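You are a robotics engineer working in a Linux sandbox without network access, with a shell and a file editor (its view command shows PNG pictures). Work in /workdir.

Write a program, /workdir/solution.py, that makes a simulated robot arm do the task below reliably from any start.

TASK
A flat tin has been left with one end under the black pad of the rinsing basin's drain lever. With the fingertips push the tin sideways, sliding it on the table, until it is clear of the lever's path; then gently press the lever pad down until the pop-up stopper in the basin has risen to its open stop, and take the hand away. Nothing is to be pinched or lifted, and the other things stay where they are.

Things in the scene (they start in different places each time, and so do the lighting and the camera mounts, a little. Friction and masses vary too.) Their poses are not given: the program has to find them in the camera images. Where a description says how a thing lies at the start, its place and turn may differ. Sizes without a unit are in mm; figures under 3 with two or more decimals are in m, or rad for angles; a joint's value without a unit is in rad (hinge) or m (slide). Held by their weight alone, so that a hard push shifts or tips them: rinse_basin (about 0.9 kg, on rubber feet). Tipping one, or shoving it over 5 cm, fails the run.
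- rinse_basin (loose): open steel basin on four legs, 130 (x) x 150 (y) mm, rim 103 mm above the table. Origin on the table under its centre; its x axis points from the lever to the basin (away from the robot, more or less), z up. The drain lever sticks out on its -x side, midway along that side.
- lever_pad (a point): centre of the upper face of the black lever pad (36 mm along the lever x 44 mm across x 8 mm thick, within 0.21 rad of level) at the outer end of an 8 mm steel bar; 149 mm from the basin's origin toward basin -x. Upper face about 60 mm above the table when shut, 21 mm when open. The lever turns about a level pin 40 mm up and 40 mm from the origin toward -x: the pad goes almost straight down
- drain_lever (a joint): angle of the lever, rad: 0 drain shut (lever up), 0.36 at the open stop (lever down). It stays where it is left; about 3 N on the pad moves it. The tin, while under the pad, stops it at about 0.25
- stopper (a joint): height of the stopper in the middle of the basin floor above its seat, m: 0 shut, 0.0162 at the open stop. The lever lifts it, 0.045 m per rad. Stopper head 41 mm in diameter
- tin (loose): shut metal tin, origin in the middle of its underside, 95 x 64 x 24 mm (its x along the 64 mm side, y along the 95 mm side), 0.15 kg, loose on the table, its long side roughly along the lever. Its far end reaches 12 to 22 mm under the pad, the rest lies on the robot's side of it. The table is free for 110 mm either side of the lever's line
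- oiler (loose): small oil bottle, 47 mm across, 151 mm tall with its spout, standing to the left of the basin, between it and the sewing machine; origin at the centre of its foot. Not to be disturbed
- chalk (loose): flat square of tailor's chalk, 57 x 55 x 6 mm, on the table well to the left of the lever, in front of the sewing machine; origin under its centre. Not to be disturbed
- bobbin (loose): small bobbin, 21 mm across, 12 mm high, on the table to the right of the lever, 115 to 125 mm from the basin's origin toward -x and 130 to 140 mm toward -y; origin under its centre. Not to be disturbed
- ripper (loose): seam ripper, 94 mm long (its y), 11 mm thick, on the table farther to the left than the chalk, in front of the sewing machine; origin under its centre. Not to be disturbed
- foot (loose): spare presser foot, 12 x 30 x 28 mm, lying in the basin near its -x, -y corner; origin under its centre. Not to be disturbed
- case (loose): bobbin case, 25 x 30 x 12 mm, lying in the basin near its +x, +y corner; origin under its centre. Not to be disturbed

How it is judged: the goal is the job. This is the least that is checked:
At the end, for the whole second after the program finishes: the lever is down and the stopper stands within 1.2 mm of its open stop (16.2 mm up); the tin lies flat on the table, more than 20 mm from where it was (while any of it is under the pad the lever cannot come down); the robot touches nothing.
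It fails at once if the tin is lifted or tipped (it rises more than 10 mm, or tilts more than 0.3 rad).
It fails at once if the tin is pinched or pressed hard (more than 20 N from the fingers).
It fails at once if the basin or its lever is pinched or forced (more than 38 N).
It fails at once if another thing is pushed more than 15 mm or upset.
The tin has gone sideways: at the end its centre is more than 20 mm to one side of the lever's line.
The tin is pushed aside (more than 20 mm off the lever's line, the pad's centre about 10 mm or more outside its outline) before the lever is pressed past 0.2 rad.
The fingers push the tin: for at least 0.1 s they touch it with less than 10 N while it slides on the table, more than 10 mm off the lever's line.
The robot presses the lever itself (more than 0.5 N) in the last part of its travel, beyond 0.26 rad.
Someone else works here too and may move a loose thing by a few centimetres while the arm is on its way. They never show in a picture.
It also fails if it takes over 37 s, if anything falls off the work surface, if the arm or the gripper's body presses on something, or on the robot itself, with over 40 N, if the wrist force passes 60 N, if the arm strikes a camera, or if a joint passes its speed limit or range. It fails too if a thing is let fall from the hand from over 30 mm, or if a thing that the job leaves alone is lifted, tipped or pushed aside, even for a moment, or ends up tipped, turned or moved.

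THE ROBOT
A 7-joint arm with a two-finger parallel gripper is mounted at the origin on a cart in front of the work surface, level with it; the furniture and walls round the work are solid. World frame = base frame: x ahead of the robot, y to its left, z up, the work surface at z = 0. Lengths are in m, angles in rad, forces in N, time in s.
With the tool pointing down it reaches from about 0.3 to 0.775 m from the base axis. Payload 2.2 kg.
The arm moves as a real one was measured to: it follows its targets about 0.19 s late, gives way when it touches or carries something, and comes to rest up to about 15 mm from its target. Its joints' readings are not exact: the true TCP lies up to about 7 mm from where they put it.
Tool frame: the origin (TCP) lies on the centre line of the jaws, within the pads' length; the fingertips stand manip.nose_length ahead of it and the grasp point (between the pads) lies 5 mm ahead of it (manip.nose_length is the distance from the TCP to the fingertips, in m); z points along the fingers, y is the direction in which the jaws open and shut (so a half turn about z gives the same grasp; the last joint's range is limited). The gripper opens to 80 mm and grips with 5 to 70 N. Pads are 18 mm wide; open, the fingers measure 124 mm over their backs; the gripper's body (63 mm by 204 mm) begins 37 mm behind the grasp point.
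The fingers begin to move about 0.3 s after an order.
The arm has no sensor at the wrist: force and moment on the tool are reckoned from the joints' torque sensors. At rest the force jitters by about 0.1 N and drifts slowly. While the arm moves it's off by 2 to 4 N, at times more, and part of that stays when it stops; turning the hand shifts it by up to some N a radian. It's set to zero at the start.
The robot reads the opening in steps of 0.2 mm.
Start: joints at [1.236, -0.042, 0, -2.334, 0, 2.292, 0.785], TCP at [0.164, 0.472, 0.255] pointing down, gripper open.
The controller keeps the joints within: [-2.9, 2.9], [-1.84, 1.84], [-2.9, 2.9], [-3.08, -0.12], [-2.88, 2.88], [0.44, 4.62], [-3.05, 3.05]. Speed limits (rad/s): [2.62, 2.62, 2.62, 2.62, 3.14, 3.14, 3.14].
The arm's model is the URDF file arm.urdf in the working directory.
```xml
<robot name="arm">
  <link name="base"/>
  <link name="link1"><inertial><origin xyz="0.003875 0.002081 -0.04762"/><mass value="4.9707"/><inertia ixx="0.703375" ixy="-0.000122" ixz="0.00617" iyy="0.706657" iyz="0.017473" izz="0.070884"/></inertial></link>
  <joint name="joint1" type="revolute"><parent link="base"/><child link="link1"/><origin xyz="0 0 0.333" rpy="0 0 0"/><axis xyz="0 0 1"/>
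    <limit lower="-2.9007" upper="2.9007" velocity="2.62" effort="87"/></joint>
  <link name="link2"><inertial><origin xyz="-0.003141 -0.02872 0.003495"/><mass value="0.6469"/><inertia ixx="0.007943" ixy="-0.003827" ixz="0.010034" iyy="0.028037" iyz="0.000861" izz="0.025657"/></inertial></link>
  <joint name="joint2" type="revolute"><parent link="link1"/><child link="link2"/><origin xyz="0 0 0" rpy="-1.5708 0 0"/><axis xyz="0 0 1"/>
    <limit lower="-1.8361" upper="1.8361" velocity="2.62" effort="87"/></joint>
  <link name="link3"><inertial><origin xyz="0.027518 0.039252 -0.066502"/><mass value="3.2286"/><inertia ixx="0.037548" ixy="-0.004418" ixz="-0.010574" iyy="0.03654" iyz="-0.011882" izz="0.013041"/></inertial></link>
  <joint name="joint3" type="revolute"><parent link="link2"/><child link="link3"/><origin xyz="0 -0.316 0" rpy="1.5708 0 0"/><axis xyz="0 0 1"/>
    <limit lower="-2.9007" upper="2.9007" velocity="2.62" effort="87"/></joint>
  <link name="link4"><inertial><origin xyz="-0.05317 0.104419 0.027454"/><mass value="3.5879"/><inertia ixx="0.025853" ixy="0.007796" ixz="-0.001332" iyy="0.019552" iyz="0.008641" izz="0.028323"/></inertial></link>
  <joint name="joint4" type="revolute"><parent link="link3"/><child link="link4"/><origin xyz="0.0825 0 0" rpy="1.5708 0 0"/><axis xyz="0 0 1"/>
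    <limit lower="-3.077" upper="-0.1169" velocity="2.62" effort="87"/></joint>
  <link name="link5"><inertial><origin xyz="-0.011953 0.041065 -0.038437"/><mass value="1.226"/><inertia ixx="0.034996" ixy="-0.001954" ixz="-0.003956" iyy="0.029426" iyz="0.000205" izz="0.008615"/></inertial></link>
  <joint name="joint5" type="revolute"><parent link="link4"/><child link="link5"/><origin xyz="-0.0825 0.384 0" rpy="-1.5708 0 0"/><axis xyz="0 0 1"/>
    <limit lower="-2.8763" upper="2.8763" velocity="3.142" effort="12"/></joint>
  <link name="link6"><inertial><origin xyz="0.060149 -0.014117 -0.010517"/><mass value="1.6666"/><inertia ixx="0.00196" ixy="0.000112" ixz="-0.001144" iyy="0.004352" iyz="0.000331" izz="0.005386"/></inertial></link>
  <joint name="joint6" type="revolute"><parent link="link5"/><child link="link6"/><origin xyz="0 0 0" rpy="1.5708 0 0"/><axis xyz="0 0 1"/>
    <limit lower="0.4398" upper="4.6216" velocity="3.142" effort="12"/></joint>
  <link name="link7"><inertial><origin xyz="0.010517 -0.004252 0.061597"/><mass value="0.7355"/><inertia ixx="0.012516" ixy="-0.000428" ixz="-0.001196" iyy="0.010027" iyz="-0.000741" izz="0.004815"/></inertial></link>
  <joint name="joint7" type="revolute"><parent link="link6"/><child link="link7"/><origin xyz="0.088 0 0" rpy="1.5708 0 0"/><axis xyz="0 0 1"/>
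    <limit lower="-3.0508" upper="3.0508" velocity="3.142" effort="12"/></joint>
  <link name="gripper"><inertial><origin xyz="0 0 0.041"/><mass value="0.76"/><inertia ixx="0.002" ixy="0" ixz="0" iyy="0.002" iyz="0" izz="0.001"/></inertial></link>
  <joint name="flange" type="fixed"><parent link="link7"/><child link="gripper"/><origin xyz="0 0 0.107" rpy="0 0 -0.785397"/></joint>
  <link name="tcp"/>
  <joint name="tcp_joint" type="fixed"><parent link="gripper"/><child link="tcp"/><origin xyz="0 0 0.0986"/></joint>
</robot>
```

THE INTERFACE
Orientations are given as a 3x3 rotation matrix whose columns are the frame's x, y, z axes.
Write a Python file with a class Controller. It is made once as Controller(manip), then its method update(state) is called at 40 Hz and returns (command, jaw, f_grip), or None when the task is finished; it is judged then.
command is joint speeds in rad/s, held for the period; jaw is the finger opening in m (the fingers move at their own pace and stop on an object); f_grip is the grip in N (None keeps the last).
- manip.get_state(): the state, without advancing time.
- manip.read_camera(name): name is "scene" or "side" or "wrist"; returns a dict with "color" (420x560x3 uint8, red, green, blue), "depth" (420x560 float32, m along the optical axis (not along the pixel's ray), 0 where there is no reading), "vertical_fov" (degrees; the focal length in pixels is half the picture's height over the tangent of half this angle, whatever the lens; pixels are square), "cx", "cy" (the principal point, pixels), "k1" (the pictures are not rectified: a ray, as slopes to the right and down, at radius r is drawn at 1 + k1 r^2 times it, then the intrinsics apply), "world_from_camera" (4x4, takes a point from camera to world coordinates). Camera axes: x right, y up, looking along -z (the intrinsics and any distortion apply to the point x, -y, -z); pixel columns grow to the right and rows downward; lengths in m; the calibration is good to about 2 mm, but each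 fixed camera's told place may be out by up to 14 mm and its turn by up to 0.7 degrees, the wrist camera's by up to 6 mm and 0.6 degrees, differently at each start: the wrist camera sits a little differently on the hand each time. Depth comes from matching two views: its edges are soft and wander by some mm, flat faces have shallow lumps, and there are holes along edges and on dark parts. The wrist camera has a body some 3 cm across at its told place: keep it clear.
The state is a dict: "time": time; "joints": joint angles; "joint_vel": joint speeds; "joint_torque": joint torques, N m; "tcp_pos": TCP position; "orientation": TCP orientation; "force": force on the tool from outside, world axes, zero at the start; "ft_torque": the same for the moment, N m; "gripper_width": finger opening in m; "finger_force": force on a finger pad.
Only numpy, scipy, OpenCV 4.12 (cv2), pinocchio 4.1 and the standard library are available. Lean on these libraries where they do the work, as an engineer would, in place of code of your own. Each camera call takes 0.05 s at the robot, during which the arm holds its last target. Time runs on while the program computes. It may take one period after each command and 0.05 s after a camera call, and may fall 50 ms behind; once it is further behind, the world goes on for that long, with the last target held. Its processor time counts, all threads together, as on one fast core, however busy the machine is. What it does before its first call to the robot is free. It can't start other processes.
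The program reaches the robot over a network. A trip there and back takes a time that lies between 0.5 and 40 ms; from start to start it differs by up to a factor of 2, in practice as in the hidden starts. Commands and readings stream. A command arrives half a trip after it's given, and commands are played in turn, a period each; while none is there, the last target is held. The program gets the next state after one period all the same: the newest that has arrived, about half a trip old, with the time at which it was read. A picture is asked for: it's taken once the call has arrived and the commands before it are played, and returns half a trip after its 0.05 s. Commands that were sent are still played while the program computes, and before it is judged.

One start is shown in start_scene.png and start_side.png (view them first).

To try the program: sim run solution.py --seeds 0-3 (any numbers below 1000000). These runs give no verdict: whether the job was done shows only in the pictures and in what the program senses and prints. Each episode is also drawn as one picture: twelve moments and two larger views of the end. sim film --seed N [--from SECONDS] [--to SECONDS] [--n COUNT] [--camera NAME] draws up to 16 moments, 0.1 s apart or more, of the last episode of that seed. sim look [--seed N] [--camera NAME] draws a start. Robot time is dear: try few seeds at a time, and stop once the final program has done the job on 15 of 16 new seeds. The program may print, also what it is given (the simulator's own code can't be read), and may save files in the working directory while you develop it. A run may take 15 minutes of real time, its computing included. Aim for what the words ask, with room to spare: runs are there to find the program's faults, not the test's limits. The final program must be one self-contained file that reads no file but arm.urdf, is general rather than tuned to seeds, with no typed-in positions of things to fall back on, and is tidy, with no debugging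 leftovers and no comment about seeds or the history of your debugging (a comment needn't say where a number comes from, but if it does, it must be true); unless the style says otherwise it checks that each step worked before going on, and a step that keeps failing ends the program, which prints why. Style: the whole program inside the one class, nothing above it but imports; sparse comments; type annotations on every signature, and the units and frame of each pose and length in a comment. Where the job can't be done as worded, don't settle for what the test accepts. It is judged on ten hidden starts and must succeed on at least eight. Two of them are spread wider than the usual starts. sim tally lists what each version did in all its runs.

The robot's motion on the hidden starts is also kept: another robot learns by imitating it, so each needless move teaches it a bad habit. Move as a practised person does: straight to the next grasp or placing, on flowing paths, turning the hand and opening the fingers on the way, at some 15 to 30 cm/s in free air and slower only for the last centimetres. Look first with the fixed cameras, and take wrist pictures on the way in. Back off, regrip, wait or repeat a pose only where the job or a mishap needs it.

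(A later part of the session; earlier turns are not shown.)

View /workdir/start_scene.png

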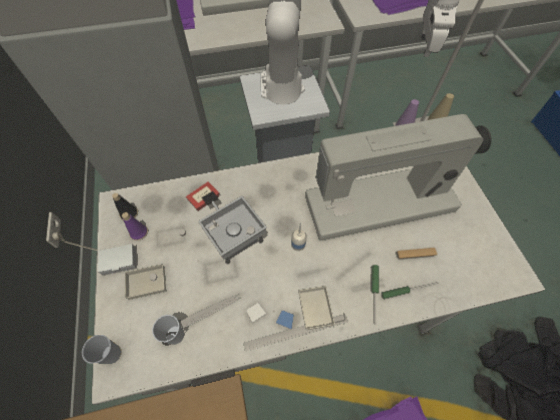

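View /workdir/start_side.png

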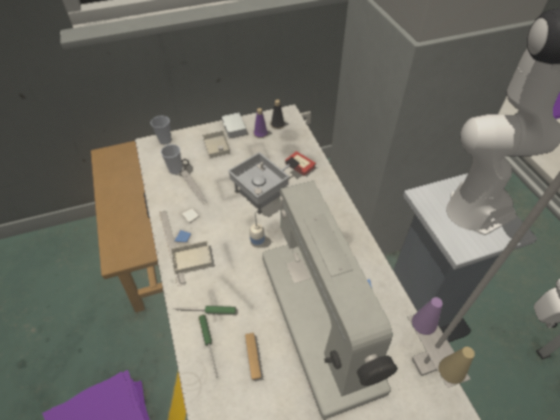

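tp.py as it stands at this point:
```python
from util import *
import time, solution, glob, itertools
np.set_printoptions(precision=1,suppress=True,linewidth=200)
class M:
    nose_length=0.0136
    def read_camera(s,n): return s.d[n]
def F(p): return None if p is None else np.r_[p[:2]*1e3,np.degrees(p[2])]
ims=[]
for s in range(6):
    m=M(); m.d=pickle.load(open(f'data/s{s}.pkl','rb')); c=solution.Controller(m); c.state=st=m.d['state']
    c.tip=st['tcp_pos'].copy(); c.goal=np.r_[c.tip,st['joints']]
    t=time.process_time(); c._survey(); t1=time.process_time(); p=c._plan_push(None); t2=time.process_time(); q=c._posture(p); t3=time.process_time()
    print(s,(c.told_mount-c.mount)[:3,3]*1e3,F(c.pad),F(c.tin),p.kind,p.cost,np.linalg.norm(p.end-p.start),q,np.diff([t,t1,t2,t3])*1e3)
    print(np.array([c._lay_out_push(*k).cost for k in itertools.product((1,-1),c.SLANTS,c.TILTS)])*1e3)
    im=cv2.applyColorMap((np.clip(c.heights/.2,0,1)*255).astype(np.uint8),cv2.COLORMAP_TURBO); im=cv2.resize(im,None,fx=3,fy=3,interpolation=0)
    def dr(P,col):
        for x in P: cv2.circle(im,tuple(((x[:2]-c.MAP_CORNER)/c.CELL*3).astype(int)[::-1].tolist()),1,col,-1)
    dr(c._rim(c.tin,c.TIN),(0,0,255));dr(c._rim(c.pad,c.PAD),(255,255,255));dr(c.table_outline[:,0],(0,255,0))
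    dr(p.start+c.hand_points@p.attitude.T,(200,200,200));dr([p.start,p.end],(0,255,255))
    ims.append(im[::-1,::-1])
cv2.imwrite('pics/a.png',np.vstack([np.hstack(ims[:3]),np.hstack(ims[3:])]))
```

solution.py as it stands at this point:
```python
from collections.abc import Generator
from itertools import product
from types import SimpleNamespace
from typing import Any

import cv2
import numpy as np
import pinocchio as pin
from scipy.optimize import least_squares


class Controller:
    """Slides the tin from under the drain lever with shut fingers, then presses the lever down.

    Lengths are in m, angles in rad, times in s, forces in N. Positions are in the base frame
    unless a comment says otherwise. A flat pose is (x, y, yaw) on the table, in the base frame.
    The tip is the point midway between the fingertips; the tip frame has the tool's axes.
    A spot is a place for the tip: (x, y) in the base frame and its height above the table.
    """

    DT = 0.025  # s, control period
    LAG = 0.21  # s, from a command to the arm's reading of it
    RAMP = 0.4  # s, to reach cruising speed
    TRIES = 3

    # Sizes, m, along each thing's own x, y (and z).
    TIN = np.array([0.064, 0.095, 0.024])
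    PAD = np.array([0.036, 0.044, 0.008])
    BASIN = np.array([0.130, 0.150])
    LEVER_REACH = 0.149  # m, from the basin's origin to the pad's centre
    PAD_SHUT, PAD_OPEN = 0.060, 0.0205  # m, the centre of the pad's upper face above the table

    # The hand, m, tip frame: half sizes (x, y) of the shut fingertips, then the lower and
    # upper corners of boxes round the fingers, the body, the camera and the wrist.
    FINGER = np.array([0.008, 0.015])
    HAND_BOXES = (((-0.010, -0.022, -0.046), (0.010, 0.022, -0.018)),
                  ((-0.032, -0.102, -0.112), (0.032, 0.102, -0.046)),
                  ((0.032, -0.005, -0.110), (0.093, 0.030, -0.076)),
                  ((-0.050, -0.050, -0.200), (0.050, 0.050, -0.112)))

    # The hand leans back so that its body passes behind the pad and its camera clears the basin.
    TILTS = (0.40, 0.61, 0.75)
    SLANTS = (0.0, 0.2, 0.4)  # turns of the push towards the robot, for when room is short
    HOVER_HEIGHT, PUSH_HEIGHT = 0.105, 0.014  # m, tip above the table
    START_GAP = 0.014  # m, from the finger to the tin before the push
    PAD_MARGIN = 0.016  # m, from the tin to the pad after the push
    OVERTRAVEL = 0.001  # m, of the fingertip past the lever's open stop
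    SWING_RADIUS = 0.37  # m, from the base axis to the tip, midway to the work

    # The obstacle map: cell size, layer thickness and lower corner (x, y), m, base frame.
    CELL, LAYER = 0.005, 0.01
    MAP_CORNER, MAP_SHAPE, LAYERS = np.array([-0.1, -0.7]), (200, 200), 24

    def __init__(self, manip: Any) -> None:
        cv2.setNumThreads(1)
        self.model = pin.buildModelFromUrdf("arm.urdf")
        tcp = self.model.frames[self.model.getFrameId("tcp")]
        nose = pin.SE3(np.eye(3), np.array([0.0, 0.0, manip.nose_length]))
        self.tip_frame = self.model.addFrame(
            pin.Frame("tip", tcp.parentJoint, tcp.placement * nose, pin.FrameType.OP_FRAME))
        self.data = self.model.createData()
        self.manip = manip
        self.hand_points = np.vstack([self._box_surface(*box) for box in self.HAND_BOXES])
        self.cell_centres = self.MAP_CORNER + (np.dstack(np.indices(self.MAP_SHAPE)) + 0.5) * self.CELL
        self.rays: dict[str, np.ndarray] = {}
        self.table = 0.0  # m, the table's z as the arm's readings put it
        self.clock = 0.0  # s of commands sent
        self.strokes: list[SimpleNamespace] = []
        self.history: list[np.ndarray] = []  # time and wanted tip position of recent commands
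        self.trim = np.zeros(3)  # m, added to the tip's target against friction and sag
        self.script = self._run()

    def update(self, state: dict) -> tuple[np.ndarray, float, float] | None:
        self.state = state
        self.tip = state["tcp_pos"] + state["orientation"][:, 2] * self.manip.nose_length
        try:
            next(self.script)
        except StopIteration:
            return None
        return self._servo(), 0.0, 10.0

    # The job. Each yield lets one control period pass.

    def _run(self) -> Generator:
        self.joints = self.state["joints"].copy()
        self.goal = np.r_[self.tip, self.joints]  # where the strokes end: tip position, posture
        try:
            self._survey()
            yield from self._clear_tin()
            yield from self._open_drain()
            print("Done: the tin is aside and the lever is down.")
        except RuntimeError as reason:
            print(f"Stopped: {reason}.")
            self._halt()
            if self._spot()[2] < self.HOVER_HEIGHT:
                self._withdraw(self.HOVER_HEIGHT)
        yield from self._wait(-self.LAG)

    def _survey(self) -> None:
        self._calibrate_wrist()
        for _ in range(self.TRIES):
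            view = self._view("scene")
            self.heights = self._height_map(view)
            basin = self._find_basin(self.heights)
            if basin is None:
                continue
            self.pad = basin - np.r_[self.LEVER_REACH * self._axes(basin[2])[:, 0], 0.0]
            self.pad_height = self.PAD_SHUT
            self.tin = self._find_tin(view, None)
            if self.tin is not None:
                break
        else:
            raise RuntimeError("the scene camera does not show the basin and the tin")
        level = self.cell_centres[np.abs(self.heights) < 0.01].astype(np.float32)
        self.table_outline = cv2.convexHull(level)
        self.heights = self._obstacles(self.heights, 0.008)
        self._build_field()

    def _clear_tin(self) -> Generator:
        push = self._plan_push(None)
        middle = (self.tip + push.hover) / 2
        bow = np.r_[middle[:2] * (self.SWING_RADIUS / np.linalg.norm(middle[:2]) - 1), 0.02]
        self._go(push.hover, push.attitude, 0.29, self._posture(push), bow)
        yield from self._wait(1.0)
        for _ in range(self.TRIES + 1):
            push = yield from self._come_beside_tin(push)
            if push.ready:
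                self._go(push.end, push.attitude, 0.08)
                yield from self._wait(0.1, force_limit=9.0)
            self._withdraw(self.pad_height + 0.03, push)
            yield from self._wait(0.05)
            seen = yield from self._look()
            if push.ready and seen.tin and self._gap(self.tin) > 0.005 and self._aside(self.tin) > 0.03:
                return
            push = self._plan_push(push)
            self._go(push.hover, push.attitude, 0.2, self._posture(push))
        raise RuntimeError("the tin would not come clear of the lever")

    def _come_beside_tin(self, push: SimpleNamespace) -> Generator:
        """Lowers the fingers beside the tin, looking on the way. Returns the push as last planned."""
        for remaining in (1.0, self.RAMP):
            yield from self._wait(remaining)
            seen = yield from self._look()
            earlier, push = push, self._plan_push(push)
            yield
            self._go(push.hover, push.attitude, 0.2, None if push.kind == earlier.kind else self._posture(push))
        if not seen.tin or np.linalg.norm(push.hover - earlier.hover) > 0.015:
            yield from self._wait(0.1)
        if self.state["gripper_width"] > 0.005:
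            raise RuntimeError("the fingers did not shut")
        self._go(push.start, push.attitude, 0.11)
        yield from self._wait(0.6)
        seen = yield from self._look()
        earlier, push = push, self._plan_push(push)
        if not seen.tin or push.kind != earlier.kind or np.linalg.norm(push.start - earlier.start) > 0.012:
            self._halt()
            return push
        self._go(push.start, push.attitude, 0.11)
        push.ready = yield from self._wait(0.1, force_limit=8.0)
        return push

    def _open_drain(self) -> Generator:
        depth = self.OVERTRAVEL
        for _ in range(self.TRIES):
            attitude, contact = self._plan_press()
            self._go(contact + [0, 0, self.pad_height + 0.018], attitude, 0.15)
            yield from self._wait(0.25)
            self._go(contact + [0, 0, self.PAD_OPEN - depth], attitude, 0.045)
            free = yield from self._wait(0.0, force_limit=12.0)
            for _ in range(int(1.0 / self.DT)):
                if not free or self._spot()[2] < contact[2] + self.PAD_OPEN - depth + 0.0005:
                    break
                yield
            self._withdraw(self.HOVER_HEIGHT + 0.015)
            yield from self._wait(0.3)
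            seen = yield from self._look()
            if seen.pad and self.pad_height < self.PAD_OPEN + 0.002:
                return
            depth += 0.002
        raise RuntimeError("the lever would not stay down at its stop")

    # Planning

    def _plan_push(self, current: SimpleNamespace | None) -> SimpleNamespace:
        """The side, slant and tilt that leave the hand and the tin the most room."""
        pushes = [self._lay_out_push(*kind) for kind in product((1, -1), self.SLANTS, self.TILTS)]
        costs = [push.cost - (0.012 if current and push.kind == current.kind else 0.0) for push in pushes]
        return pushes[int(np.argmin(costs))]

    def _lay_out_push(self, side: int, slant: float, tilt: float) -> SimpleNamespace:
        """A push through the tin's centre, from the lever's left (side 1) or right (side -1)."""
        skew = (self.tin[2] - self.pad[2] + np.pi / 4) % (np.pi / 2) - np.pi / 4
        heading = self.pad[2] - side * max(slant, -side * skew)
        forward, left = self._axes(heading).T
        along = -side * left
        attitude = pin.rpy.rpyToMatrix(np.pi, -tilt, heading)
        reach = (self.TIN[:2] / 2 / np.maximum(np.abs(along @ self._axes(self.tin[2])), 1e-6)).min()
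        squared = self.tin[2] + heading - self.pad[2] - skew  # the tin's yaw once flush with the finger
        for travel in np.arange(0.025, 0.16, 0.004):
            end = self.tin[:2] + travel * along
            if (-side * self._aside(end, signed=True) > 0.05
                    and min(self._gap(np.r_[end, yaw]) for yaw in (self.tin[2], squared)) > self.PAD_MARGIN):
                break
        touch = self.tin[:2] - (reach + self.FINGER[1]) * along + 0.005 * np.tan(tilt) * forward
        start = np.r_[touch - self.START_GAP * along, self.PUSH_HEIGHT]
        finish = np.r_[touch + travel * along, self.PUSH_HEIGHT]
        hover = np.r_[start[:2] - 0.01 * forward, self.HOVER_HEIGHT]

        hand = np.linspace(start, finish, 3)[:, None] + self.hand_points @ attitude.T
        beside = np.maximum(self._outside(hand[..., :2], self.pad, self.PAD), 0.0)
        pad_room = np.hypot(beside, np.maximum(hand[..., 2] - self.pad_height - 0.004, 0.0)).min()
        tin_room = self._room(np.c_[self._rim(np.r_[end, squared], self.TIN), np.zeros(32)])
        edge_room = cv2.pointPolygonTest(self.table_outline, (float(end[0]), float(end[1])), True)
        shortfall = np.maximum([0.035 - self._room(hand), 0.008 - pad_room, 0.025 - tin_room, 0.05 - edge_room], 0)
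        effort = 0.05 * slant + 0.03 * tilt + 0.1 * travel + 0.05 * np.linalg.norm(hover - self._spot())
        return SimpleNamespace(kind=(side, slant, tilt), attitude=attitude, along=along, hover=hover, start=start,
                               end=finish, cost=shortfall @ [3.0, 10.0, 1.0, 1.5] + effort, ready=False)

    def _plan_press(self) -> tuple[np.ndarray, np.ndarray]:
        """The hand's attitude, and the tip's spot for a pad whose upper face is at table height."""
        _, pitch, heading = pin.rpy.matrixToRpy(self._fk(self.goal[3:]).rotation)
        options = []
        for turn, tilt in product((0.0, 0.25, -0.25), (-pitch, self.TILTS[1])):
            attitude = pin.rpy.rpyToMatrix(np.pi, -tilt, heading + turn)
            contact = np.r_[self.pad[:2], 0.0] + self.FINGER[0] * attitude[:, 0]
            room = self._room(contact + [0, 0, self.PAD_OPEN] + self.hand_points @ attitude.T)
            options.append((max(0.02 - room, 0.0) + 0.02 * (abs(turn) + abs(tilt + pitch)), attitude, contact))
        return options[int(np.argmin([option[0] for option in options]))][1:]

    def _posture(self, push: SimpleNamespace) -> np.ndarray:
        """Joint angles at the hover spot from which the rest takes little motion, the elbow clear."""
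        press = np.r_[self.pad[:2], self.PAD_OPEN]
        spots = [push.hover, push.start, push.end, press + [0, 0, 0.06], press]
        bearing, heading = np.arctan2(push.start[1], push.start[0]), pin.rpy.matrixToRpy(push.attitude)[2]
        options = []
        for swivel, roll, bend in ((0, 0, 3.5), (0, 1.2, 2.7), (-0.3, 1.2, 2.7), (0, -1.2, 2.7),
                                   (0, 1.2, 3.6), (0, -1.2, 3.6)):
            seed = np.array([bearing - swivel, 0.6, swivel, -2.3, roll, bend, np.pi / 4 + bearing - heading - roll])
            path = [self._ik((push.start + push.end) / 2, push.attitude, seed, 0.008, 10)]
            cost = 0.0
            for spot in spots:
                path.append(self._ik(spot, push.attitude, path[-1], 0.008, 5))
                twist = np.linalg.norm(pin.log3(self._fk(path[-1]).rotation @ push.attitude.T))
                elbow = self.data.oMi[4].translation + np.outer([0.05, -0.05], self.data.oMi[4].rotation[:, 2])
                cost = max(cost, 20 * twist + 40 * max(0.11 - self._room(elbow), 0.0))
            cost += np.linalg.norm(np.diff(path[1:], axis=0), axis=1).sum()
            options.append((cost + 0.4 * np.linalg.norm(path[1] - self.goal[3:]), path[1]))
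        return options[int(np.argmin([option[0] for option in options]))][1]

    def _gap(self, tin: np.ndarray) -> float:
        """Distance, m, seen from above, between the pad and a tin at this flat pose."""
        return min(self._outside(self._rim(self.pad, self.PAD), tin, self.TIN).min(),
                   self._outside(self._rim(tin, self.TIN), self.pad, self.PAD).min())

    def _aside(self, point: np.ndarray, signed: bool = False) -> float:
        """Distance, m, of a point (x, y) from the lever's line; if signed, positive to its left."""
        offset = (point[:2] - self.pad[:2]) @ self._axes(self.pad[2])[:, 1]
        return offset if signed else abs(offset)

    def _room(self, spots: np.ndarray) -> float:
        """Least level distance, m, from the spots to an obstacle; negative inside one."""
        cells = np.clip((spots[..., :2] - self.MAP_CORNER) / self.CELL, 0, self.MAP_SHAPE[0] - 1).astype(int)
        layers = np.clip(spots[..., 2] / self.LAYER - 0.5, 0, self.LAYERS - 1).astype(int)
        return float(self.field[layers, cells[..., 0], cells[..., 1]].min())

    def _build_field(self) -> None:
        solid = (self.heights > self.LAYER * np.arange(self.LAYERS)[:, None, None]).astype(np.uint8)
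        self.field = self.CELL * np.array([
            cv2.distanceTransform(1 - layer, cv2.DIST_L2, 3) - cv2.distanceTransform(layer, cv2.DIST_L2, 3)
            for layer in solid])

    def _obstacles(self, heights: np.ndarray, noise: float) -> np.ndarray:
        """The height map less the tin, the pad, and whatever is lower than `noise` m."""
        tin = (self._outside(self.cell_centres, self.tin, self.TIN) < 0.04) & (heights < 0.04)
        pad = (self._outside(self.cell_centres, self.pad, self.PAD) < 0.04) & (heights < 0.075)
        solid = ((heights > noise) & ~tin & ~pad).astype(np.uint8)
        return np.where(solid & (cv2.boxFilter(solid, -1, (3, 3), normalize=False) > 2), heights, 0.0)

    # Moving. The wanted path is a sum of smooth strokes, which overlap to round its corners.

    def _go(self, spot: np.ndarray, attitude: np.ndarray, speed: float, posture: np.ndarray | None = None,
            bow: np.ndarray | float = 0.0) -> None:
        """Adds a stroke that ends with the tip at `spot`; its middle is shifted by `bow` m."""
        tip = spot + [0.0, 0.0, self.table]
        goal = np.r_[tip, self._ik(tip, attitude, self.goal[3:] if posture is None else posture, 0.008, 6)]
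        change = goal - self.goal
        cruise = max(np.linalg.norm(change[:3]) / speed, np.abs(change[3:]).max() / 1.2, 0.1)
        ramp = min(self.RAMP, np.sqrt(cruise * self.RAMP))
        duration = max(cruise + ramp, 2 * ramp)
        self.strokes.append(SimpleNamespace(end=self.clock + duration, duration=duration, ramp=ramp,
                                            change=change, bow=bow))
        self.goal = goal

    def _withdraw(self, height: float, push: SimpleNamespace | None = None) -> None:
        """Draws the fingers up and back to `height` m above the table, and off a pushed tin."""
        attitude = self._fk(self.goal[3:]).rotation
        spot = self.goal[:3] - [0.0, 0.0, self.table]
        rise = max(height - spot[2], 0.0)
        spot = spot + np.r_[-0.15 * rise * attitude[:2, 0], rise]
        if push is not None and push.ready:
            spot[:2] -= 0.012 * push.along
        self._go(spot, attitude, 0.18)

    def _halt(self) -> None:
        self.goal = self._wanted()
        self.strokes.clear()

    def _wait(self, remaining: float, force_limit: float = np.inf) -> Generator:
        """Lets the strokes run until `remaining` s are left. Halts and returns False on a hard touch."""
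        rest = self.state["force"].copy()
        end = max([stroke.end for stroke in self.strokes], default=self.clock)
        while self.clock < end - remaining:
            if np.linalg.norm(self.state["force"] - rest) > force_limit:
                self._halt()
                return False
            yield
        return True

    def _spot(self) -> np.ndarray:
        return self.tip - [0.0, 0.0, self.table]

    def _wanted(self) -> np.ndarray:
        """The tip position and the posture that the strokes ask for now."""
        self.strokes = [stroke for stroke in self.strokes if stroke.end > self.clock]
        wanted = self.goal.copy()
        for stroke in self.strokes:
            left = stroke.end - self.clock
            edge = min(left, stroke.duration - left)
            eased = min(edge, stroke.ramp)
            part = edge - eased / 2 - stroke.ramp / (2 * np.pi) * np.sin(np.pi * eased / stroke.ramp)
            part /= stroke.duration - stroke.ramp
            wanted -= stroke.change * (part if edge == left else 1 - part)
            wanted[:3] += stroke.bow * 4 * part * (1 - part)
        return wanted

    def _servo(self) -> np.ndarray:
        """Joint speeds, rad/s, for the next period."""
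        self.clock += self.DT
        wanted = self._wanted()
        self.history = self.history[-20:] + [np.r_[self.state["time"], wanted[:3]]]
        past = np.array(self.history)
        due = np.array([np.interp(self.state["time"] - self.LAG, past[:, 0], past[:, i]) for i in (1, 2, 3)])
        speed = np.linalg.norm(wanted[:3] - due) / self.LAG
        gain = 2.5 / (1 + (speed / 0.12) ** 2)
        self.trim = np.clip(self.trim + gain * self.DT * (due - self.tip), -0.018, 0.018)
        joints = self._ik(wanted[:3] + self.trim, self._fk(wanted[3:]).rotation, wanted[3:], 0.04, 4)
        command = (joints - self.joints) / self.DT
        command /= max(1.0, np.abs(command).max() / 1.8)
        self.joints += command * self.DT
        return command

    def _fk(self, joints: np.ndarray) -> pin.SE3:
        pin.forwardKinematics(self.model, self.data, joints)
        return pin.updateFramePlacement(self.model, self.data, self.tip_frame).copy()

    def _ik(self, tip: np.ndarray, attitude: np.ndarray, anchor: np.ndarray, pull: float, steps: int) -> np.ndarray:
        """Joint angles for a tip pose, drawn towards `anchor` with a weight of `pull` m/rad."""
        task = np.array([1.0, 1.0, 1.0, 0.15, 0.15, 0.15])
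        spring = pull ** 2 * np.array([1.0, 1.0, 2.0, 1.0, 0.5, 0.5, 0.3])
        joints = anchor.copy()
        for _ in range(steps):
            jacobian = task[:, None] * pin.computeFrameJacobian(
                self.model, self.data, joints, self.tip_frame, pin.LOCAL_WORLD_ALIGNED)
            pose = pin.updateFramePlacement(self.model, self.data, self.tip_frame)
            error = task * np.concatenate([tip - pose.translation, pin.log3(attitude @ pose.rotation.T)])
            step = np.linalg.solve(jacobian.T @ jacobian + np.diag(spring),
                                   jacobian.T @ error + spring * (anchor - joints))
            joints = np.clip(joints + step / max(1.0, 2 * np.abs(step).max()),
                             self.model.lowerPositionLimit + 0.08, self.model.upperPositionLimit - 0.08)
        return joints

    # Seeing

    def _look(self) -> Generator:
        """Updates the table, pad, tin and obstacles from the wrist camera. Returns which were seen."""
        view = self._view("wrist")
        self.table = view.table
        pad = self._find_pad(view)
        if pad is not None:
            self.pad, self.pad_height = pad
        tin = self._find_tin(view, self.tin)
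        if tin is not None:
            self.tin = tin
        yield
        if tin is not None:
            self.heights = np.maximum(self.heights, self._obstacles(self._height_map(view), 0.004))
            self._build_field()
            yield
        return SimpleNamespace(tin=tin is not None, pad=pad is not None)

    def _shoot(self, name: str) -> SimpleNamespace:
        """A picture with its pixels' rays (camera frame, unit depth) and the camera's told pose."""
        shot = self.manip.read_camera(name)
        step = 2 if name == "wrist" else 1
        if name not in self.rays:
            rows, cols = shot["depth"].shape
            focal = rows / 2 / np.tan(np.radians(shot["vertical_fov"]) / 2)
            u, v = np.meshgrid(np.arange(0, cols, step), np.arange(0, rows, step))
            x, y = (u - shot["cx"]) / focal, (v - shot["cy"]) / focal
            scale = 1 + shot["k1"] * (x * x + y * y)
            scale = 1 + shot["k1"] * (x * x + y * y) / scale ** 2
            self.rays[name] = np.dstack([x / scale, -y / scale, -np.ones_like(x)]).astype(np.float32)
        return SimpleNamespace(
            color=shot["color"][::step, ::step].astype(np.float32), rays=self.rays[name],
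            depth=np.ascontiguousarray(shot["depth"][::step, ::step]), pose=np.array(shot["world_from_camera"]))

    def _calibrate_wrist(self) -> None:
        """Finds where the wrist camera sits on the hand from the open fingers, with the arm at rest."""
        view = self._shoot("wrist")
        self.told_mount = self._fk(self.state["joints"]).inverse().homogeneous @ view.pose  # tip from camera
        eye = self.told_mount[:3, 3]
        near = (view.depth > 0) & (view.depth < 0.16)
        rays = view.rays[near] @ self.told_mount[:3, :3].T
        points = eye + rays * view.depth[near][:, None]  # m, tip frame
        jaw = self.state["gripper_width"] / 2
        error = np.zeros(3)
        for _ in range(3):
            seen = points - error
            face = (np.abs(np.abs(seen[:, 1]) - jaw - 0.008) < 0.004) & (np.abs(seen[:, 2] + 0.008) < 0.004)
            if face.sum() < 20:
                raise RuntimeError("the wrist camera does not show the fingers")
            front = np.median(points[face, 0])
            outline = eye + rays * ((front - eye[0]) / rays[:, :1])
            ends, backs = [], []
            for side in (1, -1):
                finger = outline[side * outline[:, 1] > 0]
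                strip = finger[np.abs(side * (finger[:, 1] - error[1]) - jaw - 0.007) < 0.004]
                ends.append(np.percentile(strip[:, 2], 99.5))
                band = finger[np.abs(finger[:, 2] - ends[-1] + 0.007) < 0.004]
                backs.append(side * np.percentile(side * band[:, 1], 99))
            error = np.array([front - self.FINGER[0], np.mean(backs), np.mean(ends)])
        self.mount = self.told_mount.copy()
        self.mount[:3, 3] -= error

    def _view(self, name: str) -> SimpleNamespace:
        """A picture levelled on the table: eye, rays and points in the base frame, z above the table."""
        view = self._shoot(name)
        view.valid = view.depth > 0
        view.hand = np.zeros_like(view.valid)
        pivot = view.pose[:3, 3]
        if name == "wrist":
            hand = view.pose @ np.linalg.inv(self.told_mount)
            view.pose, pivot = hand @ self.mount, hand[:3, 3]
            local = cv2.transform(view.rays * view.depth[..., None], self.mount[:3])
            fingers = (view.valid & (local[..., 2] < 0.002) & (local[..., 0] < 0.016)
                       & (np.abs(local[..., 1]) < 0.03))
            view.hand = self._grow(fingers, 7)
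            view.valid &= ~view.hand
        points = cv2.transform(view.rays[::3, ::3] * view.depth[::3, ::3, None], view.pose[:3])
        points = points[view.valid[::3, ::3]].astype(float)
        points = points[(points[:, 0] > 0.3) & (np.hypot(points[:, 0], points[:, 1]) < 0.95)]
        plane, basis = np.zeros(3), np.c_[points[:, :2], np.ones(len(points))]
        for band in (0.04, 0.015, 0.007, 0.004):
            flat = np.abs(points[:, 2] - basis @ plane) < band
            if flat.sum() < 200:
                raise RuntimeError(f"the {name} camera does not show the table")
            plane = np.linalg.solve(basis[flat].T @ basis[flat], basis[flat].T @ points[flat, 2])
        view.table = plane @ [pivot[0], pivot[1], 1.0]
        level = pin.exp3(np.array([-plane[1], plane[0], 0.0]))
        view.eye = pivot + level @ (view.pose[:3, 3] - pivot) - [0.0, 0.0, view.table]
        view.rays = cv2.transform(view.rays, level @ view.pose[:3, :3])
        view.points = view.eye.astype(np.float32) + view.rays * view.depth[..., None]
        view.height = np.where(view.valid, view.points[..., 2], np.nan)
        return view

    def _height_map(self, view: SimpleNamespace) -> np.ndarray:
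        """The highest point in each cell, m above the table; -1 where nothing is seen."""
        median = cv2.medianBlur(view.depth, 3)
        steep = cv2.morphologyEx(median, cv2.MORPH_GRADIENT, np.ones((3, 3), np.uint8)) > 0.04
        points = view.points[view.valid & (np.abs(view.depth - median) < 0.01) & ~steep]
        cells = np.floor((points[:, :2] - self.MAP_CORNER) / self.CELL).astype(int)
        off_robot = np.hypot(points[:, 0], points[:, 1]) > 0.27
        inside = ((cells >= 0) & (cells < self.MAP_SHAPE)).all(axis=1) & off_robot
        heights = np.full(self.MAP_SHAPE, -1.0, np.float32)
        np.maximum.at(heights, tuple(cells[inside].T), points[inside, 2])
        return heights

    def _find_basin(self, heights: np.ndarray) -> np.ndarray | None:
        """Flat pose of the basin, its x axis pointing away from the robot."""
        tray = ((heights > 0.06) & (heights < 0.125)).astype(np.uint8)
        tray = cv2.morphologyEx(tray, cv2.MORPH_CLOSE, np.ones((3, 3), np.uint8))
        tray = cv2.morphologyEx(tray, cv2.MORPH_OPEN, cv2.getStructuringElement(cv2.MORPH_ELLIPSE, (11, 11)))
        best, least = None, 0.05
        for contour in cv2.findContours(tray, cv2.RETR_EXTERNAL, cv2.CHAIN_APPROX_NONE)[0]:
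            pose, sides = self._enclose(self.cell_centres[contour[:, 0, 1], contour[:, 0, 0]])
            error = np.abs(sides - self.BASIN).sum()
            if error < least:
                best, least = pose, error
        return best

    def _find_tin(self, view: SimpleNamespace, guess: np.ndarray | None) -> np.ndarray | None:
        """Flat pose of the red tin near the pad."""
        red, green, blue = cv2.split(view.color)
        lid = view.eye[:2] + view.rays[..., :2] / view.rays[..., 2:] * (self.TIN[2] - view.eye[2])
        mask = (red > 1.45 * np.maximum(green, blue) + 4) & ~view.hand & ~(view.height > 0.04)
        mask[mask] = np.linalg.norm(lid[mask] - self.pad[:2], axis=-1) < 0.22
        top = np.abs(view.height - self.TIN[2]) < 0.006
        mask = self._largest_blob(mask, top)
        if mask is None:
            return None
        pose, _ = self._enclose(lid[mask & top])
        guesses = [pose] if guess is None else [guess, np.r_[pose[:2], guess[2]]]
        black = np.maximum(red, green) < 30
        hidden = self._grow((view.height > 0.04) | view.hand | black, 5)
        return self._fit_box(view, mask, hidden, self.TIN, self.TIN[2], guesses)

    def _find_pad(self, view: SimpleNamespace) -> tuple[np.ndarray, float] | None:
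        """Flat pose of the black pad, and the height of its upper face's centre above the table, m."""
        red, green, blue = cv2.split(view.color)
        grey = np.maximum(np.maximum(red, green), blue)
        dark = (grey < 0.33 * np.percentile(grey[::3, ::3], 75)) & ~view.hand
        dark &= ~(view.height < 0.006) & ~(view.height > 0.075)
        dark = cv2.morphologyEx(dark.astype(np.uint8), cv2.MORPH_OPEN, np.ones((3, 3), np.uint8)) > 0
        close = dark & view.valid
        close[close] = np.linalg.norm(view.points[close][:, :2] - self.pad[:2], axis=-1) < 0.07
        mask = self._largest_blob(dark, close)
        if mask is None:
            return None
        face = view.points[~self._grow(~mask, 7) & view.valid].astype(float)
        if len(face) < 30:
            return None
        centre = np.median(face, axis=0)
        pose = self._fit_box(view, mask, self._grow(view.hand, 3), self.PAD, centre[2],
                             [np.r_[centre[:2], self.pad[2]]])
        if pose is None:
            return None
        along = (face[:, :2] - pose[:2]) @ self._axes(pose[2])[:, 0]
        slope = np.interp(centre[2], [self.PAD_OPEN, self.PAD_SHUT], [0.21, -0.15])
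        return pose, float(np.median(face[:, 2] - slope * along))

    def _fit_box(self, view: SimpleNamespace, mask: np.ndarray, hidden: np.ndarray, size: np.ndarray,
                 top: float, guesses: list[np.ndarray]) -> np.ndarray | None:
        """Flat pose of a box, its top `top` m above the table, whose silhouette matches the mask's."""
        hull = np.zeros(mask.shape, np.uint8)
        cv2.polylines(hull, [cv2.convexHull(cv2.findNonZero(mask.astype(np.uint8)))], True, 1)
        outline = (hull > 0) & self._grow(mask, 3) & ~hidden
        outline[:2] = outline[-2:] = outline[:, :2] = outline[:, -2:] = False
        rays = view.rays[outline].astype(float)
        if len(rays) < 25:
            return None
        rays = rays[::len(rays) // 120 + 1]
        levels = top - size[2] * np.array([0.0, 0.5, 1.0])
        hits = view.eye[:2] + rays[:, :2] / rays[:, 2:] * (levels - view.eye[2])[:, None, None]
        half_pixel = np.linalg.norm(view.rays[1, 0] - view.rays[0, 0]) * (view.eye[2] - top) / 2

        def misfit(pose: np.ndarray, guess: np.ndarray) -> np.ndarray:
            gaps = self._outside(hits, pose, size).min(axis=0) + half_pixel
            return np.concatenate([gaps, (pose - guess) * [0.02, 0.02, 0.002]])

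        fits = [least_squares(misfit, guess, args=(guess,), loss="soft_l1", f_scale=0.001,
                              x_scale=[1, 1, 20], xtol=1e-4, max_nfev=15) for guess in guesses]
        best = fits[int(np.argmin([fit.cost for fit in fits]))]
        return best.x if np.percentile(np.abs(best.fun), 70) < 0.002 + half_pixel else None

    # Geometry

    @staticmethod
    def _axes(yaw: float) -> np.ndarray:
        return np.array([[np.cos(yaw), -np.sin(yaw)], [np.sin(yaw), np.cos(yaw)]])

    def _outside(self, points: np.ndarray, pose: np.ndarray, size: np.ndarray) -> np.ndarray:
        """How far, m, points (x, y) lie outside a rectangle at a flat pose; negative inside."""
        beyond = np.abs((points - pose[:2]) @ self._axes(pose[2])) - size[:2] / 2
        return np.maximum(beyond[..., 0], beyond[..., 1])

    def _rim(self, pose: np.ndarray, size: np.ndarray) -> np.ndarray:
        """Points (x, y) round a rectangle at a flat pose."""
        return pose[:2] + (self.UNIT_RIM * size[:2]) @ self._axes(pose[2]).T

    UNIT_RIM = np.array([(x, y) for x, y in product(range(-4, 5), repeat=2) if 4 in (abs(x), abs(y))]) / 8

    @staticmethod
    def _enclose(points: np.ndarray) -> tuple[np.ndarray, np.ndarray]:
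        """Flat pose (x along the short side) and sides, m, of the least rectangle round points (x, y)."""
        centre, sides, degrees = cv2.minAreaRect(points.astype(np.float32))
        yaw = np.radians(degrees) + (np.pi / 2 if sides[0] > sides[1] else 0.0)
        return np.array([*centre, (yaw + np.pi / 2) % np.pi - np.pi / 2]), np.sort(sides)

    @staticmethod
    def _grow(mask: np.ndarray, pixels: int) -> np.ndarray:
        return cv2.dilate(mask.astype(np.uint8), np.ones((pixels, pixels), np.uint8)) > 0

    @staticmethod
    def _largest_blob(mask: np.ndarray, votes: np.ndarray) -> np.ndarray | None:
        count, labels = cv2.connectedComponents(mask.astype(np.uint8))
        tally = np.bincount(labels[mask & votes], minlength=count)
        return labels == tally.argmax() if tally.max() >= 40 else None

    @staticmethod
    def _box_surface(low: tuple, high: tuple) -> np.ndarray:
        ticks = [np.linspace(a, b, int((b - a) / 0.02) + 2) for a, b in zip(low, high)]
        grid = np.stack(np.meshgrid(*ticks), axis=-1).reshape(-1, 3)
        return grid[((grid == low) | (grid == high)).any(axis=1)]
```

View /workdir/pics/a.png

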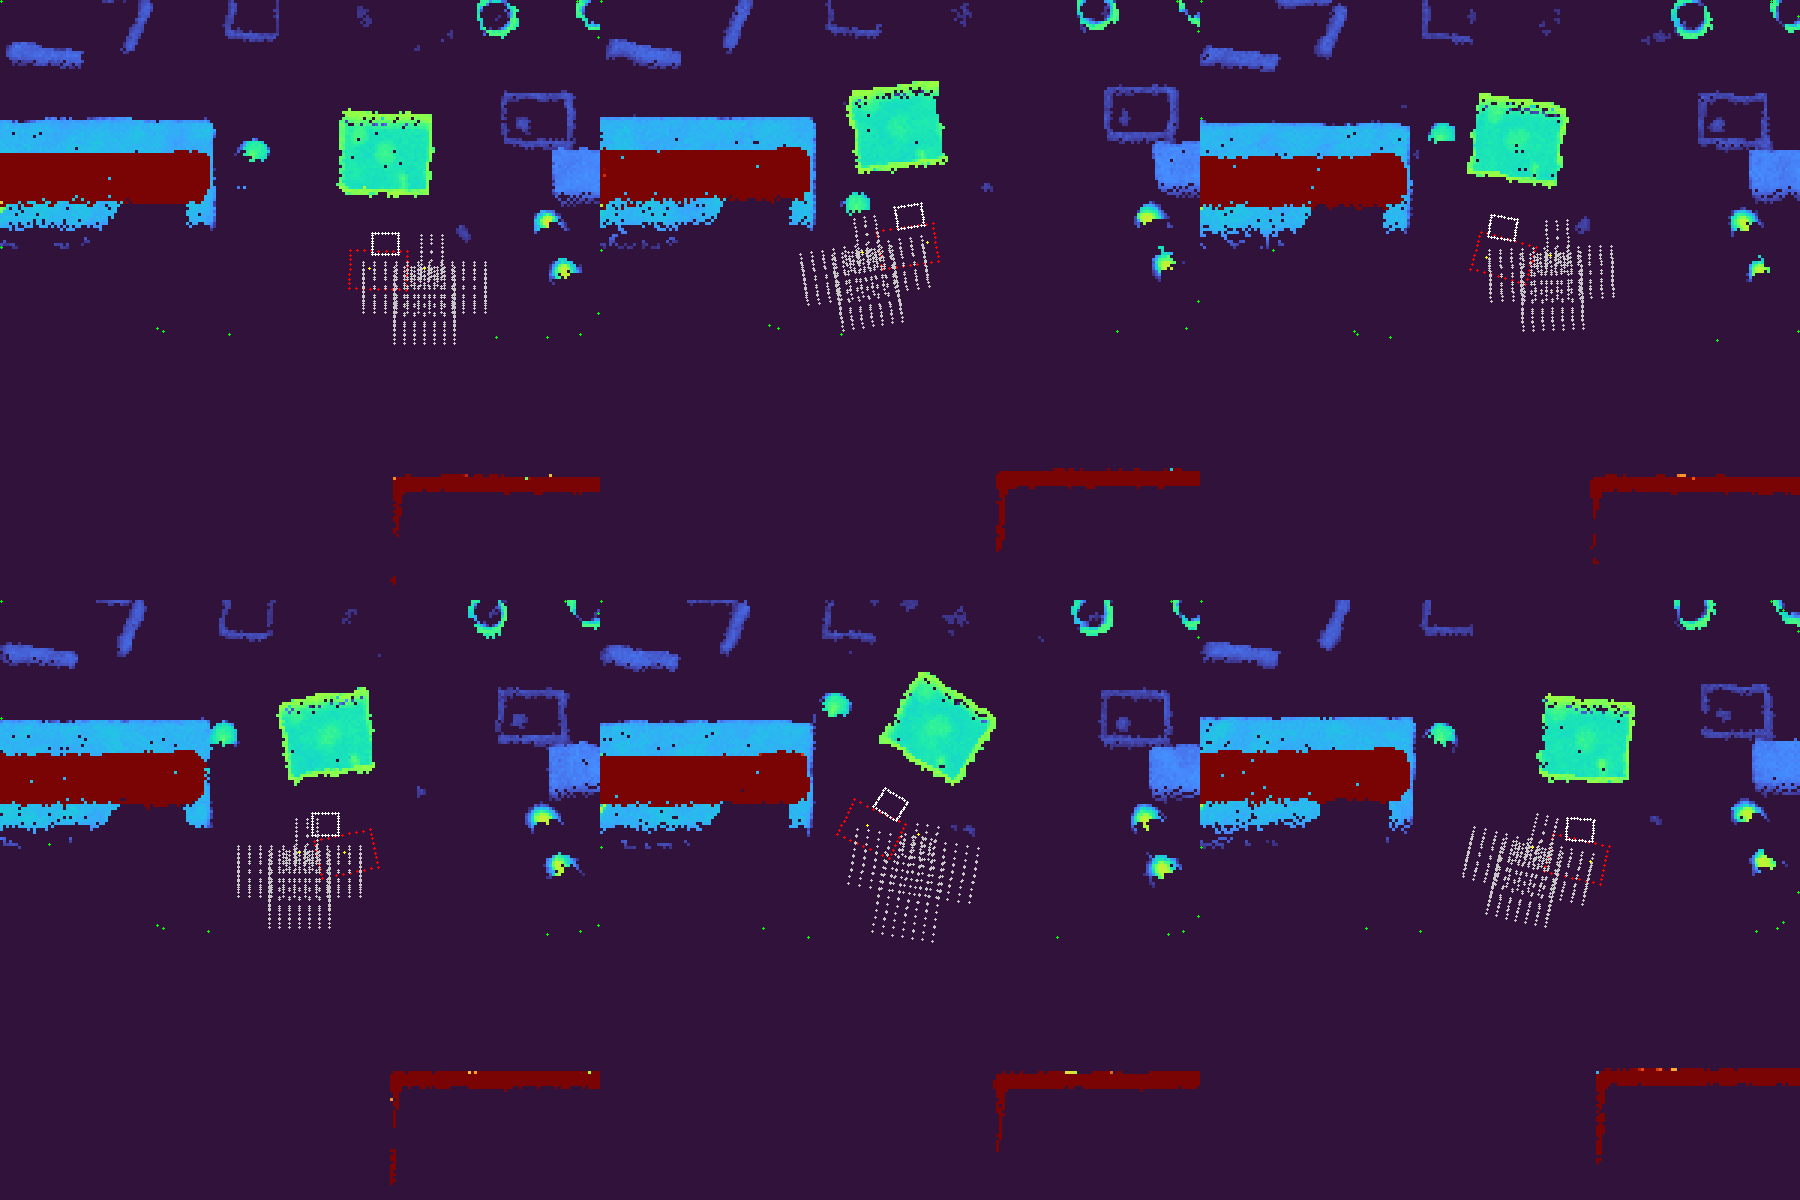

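```bash
cd /workdir; python3 - <<'E'
import re
s=open('solution.py').read()
a=s.index("        points = eye + rays * view.depth[near][:, None]"); b=s.index("        self.mount = self.told_mount.copy()")
s=s[:a]+'''        points = eye + rays * view.depth[near][:, None]  # m, tip frame
        rise = np.arctan2(rays[:, 2], -rays[:, 0])
        corners = []  # m, tip frame: each fingertip's outer corner on the camera's side
        for side in (1, -1):
            finger = side * points[:, 1] > 0
            if finger.sum() < 300:
                raise RuntimeError("the wrist camera does not show the fingers")
            below_end = np.percentile(rise[finger], 99.5) - rise
            face = finger & (below_end > 0.015) & (below_end < 0.06)
            front = np.median(points[face & (side * points[:, 1] > np.median(side * points[face, 1])), 0])
            outline = eye + rays * ((front - eye[0]) / rays[:, :1])
            corners.append([front, side * np.percentile(side * outline[face, 1], 98),
                            np.median(outline[finger & (below_end < 0.002), 2])])
        error = np.mean(corners, axis=0) - [self.FINGER[0], 0.0, 0.0]
'''+s[b:]
a=s.index("        best, least = None, 0.05"); b=s.index("    def _find_tin")
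s=s[:a]+'''        best, least = None, 0.008
        for contour in cv2.findContours(tray, cv2.RETR_EXTERNAL, cv2.CHAIN_APPROX_NONE)[0]:
            outline = self.cell_centres[contour[:, 0, 1], contour[:, 0, 0]]
            if not 0.1 < np.ptp(outline, axis=0).min() < 0.25:
                continue
            for yaw in (-0.6, 0.0, 0.6):
                fit = least_squares(self._misfit, np.r_[outline.mean(axis=0), yaw], args=(outline, self.BASIN),
                                    loss="soft_l1", f_scale=0.003, x_scale=[1, 1, 15], xtol=1e-4, max_nfev=15)
                error = np.abs(fit.fun).mean()
                if error < least and abs(fit.x[2]) < 1.2:
                    best, least = fit.x, error
        return best

'''+s[b:]
s=s.replace("least_squares(self._misfit, np.r_","least_squares(self._outside, np.r_")
# pose first
s=s.replace("def _outside(self, points: np.ndarray, pose: np.ndarray,","def _outside(self, pose: np.ndarray, points: np.ndarray,")
s=s.replace("self._outside(hand[..., :2], self.pad,","self._outside(self.pad, hand[..., :2],")
s=s.replace("self._outside(self._rim(self.pad, self.PAD), tin,","self._outside(tin, self._rim(self.pad, self.PAD),")
s=s.replace("self._outside(self._rim(tin, self.TIN), self.pad,","self._outside(self.pad, self._rim(tin, self.TIN),")
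s=s.replace("self._outside(self.cell_centres, self.tin,","self._outside(self.tin, self.cell_centres,")
s=s.replace("self._outside(self.cell_centres, self.pad,","self._outside(self.pad, self.cell_centres,")
s=s.replace("self._outside(hits, pose,","self._outside(pose, hits,")
s=s.replace('''        solid = ((heights > noise)''','''        basin = self.pad + np.r_[self.LEVER_REACH * self._axes(self.pad[2])[:, 0], 0.0]
        bottle = (heights > 0.07) & (self._outside(basin, self.cell_centres, self.BASIN) > 0.02)
        heights = np.where(bottle, np.maximum(heights, self.OILER_HEIGHT), heights)  # its spout is too thin to see
        solid = ((heights > noise)''')
s=s.replace("    LEVER_REACH =","    OILER_HEIGHT = 0.151\n    LEVER_REACH =")
open('solution.py','w').write(s)
E
OMP_NUM_THREADS=1 OPENBLAS_NUM_THREADS=1 python3 tp.py
cat > devtail.py <<'E'


import pickle, time as _t, os
np.set_printoptions(precision=1,suppress=True,linewidth=200)
def _F(p): return None if p is None else np.r_[p[:2]*1e3,np.degrees(p[2])]
class _Rec:
    def __init__(s,m,c): s.m=m; s.c=c; s.nose_length=m.nose_length; s.pics=[]
    def read_camera(s,n):
        r=s.m.read_camera(n); s.pics.append((s.c.state['time'],n,r)); return r
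_Base=Controller
class Controller(_Base):
    def __init__(s,m):
        super().__init__(_Rec(m,s)); s.log=[]; s.ev=[]
    def P(s,*a): s.ev.append(f"{s.state['time']:.2f} "+' '.join(map(str,a)))
    def update(s,st):
        r=super().update(st)
        s.log.append(dict(st,tip=s.tip,want=s._wanted(),trim=s.trim.copy(),qc=s.joints.copy(),table=s.table))
        if r is None:
            for n in('wrist','scene'): s.manip.read_camera(n)
            tag=f'{int(_t.time()*1000)%10**8}'
            pickle.dump(dict(log=s.log,pics=s.manip.pics,ev=s.ev,mount=s.mount,told=s.told_mount,s0=s.log[0]),open(f'data/r{tag}.pkl','wb'))
            print('TAG',tag,'cal',(s.told_mount-s.mount)[:3,3]*1e3); print('\n'.join(s.ev))
        return r
    def _survey(s):
        super()._survey(); s.P('scene pad',_F(s.pad),'tin',_F(s.tin))
    def _look(s):
        r=yield from super()._look()
        s.P('look',int(r.pad),int(r.tin),'at',s._spot()*1e3,'table %.1f'%(s.table*1e3),'pad',_F(s.pad),'h %.1f'%(s.pad_height*1e3),'tin',_F(s.tin),'gap %.1f aside %.1f'%(s._gap(s.tin)*1e3,s._aside(s.tin,True)*1e3)); return r
    def _plan_push(s,c):
        p=super()._plan_push(c)
        if c is None or c.kind!=p.kind: s.P('plan',p.kind,'cost %.3f'%p.cost,p.start*1e3,p.end*1e3)
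        return p
    def _halt(s): s.P('HALT',s.state['force']); super()._halt()
E
cat > run.sh <<'E'
#!/bin/bash
cat solution.py devtail.py > dev.py
sim run dev.py --seeds $1 | tee last.txt
python3 - <<'P'
import re,os
for m in re.finditer(r'seed (\d+): (?:(?!\nseed \d+:).)*?TAG (\d+)',open('last.txt').read(),re.S): os.replace(f'data/r{m[2]}.pkl',f'data/run{m[1]}.pkl')
P
E
chmod +x run.sh
```

```text
0 [-1.8  1.5 -7.1] [ 495.2 -337.4   -1.6] [ 449.6 -330.8   -1.4] (1, 0.0, 0.4) 0.06473641393212384 0.10699999999999998 [-0.1  0.3 -0.3 -2.4  1.3  2.9 -0.8] [70.2 17.4  6.5]
[ 64.7  71.1  75.3  71.2  77.5  81.7  84.5  86.7  90.9  66.8  73.1  77.3  77.5  83.8  88.  114.8  92.8  97. ]
1 [-1.7 -4.4 -5.2] [ 539.  -209.6    6.4] [ 488.7 -212.8    8.5] (-1, 0.0, 0.4) 0.06262125927956975 0.09899999999999995 [-1.2  0.4  0.6 -2.4  0.1  3.  -0.2] [58.9 16.7  6.2]
[126.4  75.4  66.8 185.  134.   95.3 194.9 172.6 162.5  62.6  68.9  73.2  81.3  79.1  83.3  82.2  88.1  92.3]
2 [-3.5  0.2 -3.8] [ 519.8 -207.    -8.8] [ 469.8 -205.8  -15.5] (-1, 0.0, 0.4) 0.06852662143660074 0.11100000000000003 [-1.2  0.3  0.6 -2.5 -0.1  3.2  0.4] [58.5 16.1  6.2]
[110.4 102.4  92.3 184.1 155.6 145.5 220.2 206.4 218.7  68.5  74.9  79.1  72.3  78.6  82.8  82.4  88.7  92.9]
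3 [ 1.6 -0.1 -7.2] [ 526.8 -259.6    5.9] [ 476.3 -277.2   11.8] (1, 0.0, 0.4) 0.057638844833588596 0.09499999999999999 [-0.   0.2 -0.3 -2.5  1.3  2.9 -0.9] [66.6 18.   6.2]
[57.6 64.  68.2 66.6 72.9 77.2 76.4 82.8 87.  66.6 72.9 77.1 76.7 83.  87.2 85.6 91.9 96.1]
4 [ 1.4 -0.6  0.4] [ 559.9 -185.6  -32. ] [ 517.6 -153.1  -25.2] (-1, 0.4, 0.75) 0.20569947361130142 0.08700000000000001 [-0.4  0.5 -0.2 -2.5 -0.6  3.8  1. ] [67.7 16.3  6.4]
[274.1 280.4 278.5 312.6 335.2 331.3 316.  336.7 355.2 240.6 261.3 251.2 234.5 247.1 245.1 215.7 215.8 205.7]
5 [ 4.7  0.9 -1.4] [ 518.3 -331.7   -4.8] [ 467.8 -328.2  -12.9] (1, 0.0, 0.4) 0.060625747447621677 0.09899999999999996 [-1.   0.3  0.4 -2.5 -0.2  3.2  0.6] [67.6 16.1  6.3]
[60.6 67.  71.2 70.7 77.1 81.3 80.4 86.7 91.  68.  74.4 78.6 77.7 84.  88.2 87.3 93.6 97.8]
```

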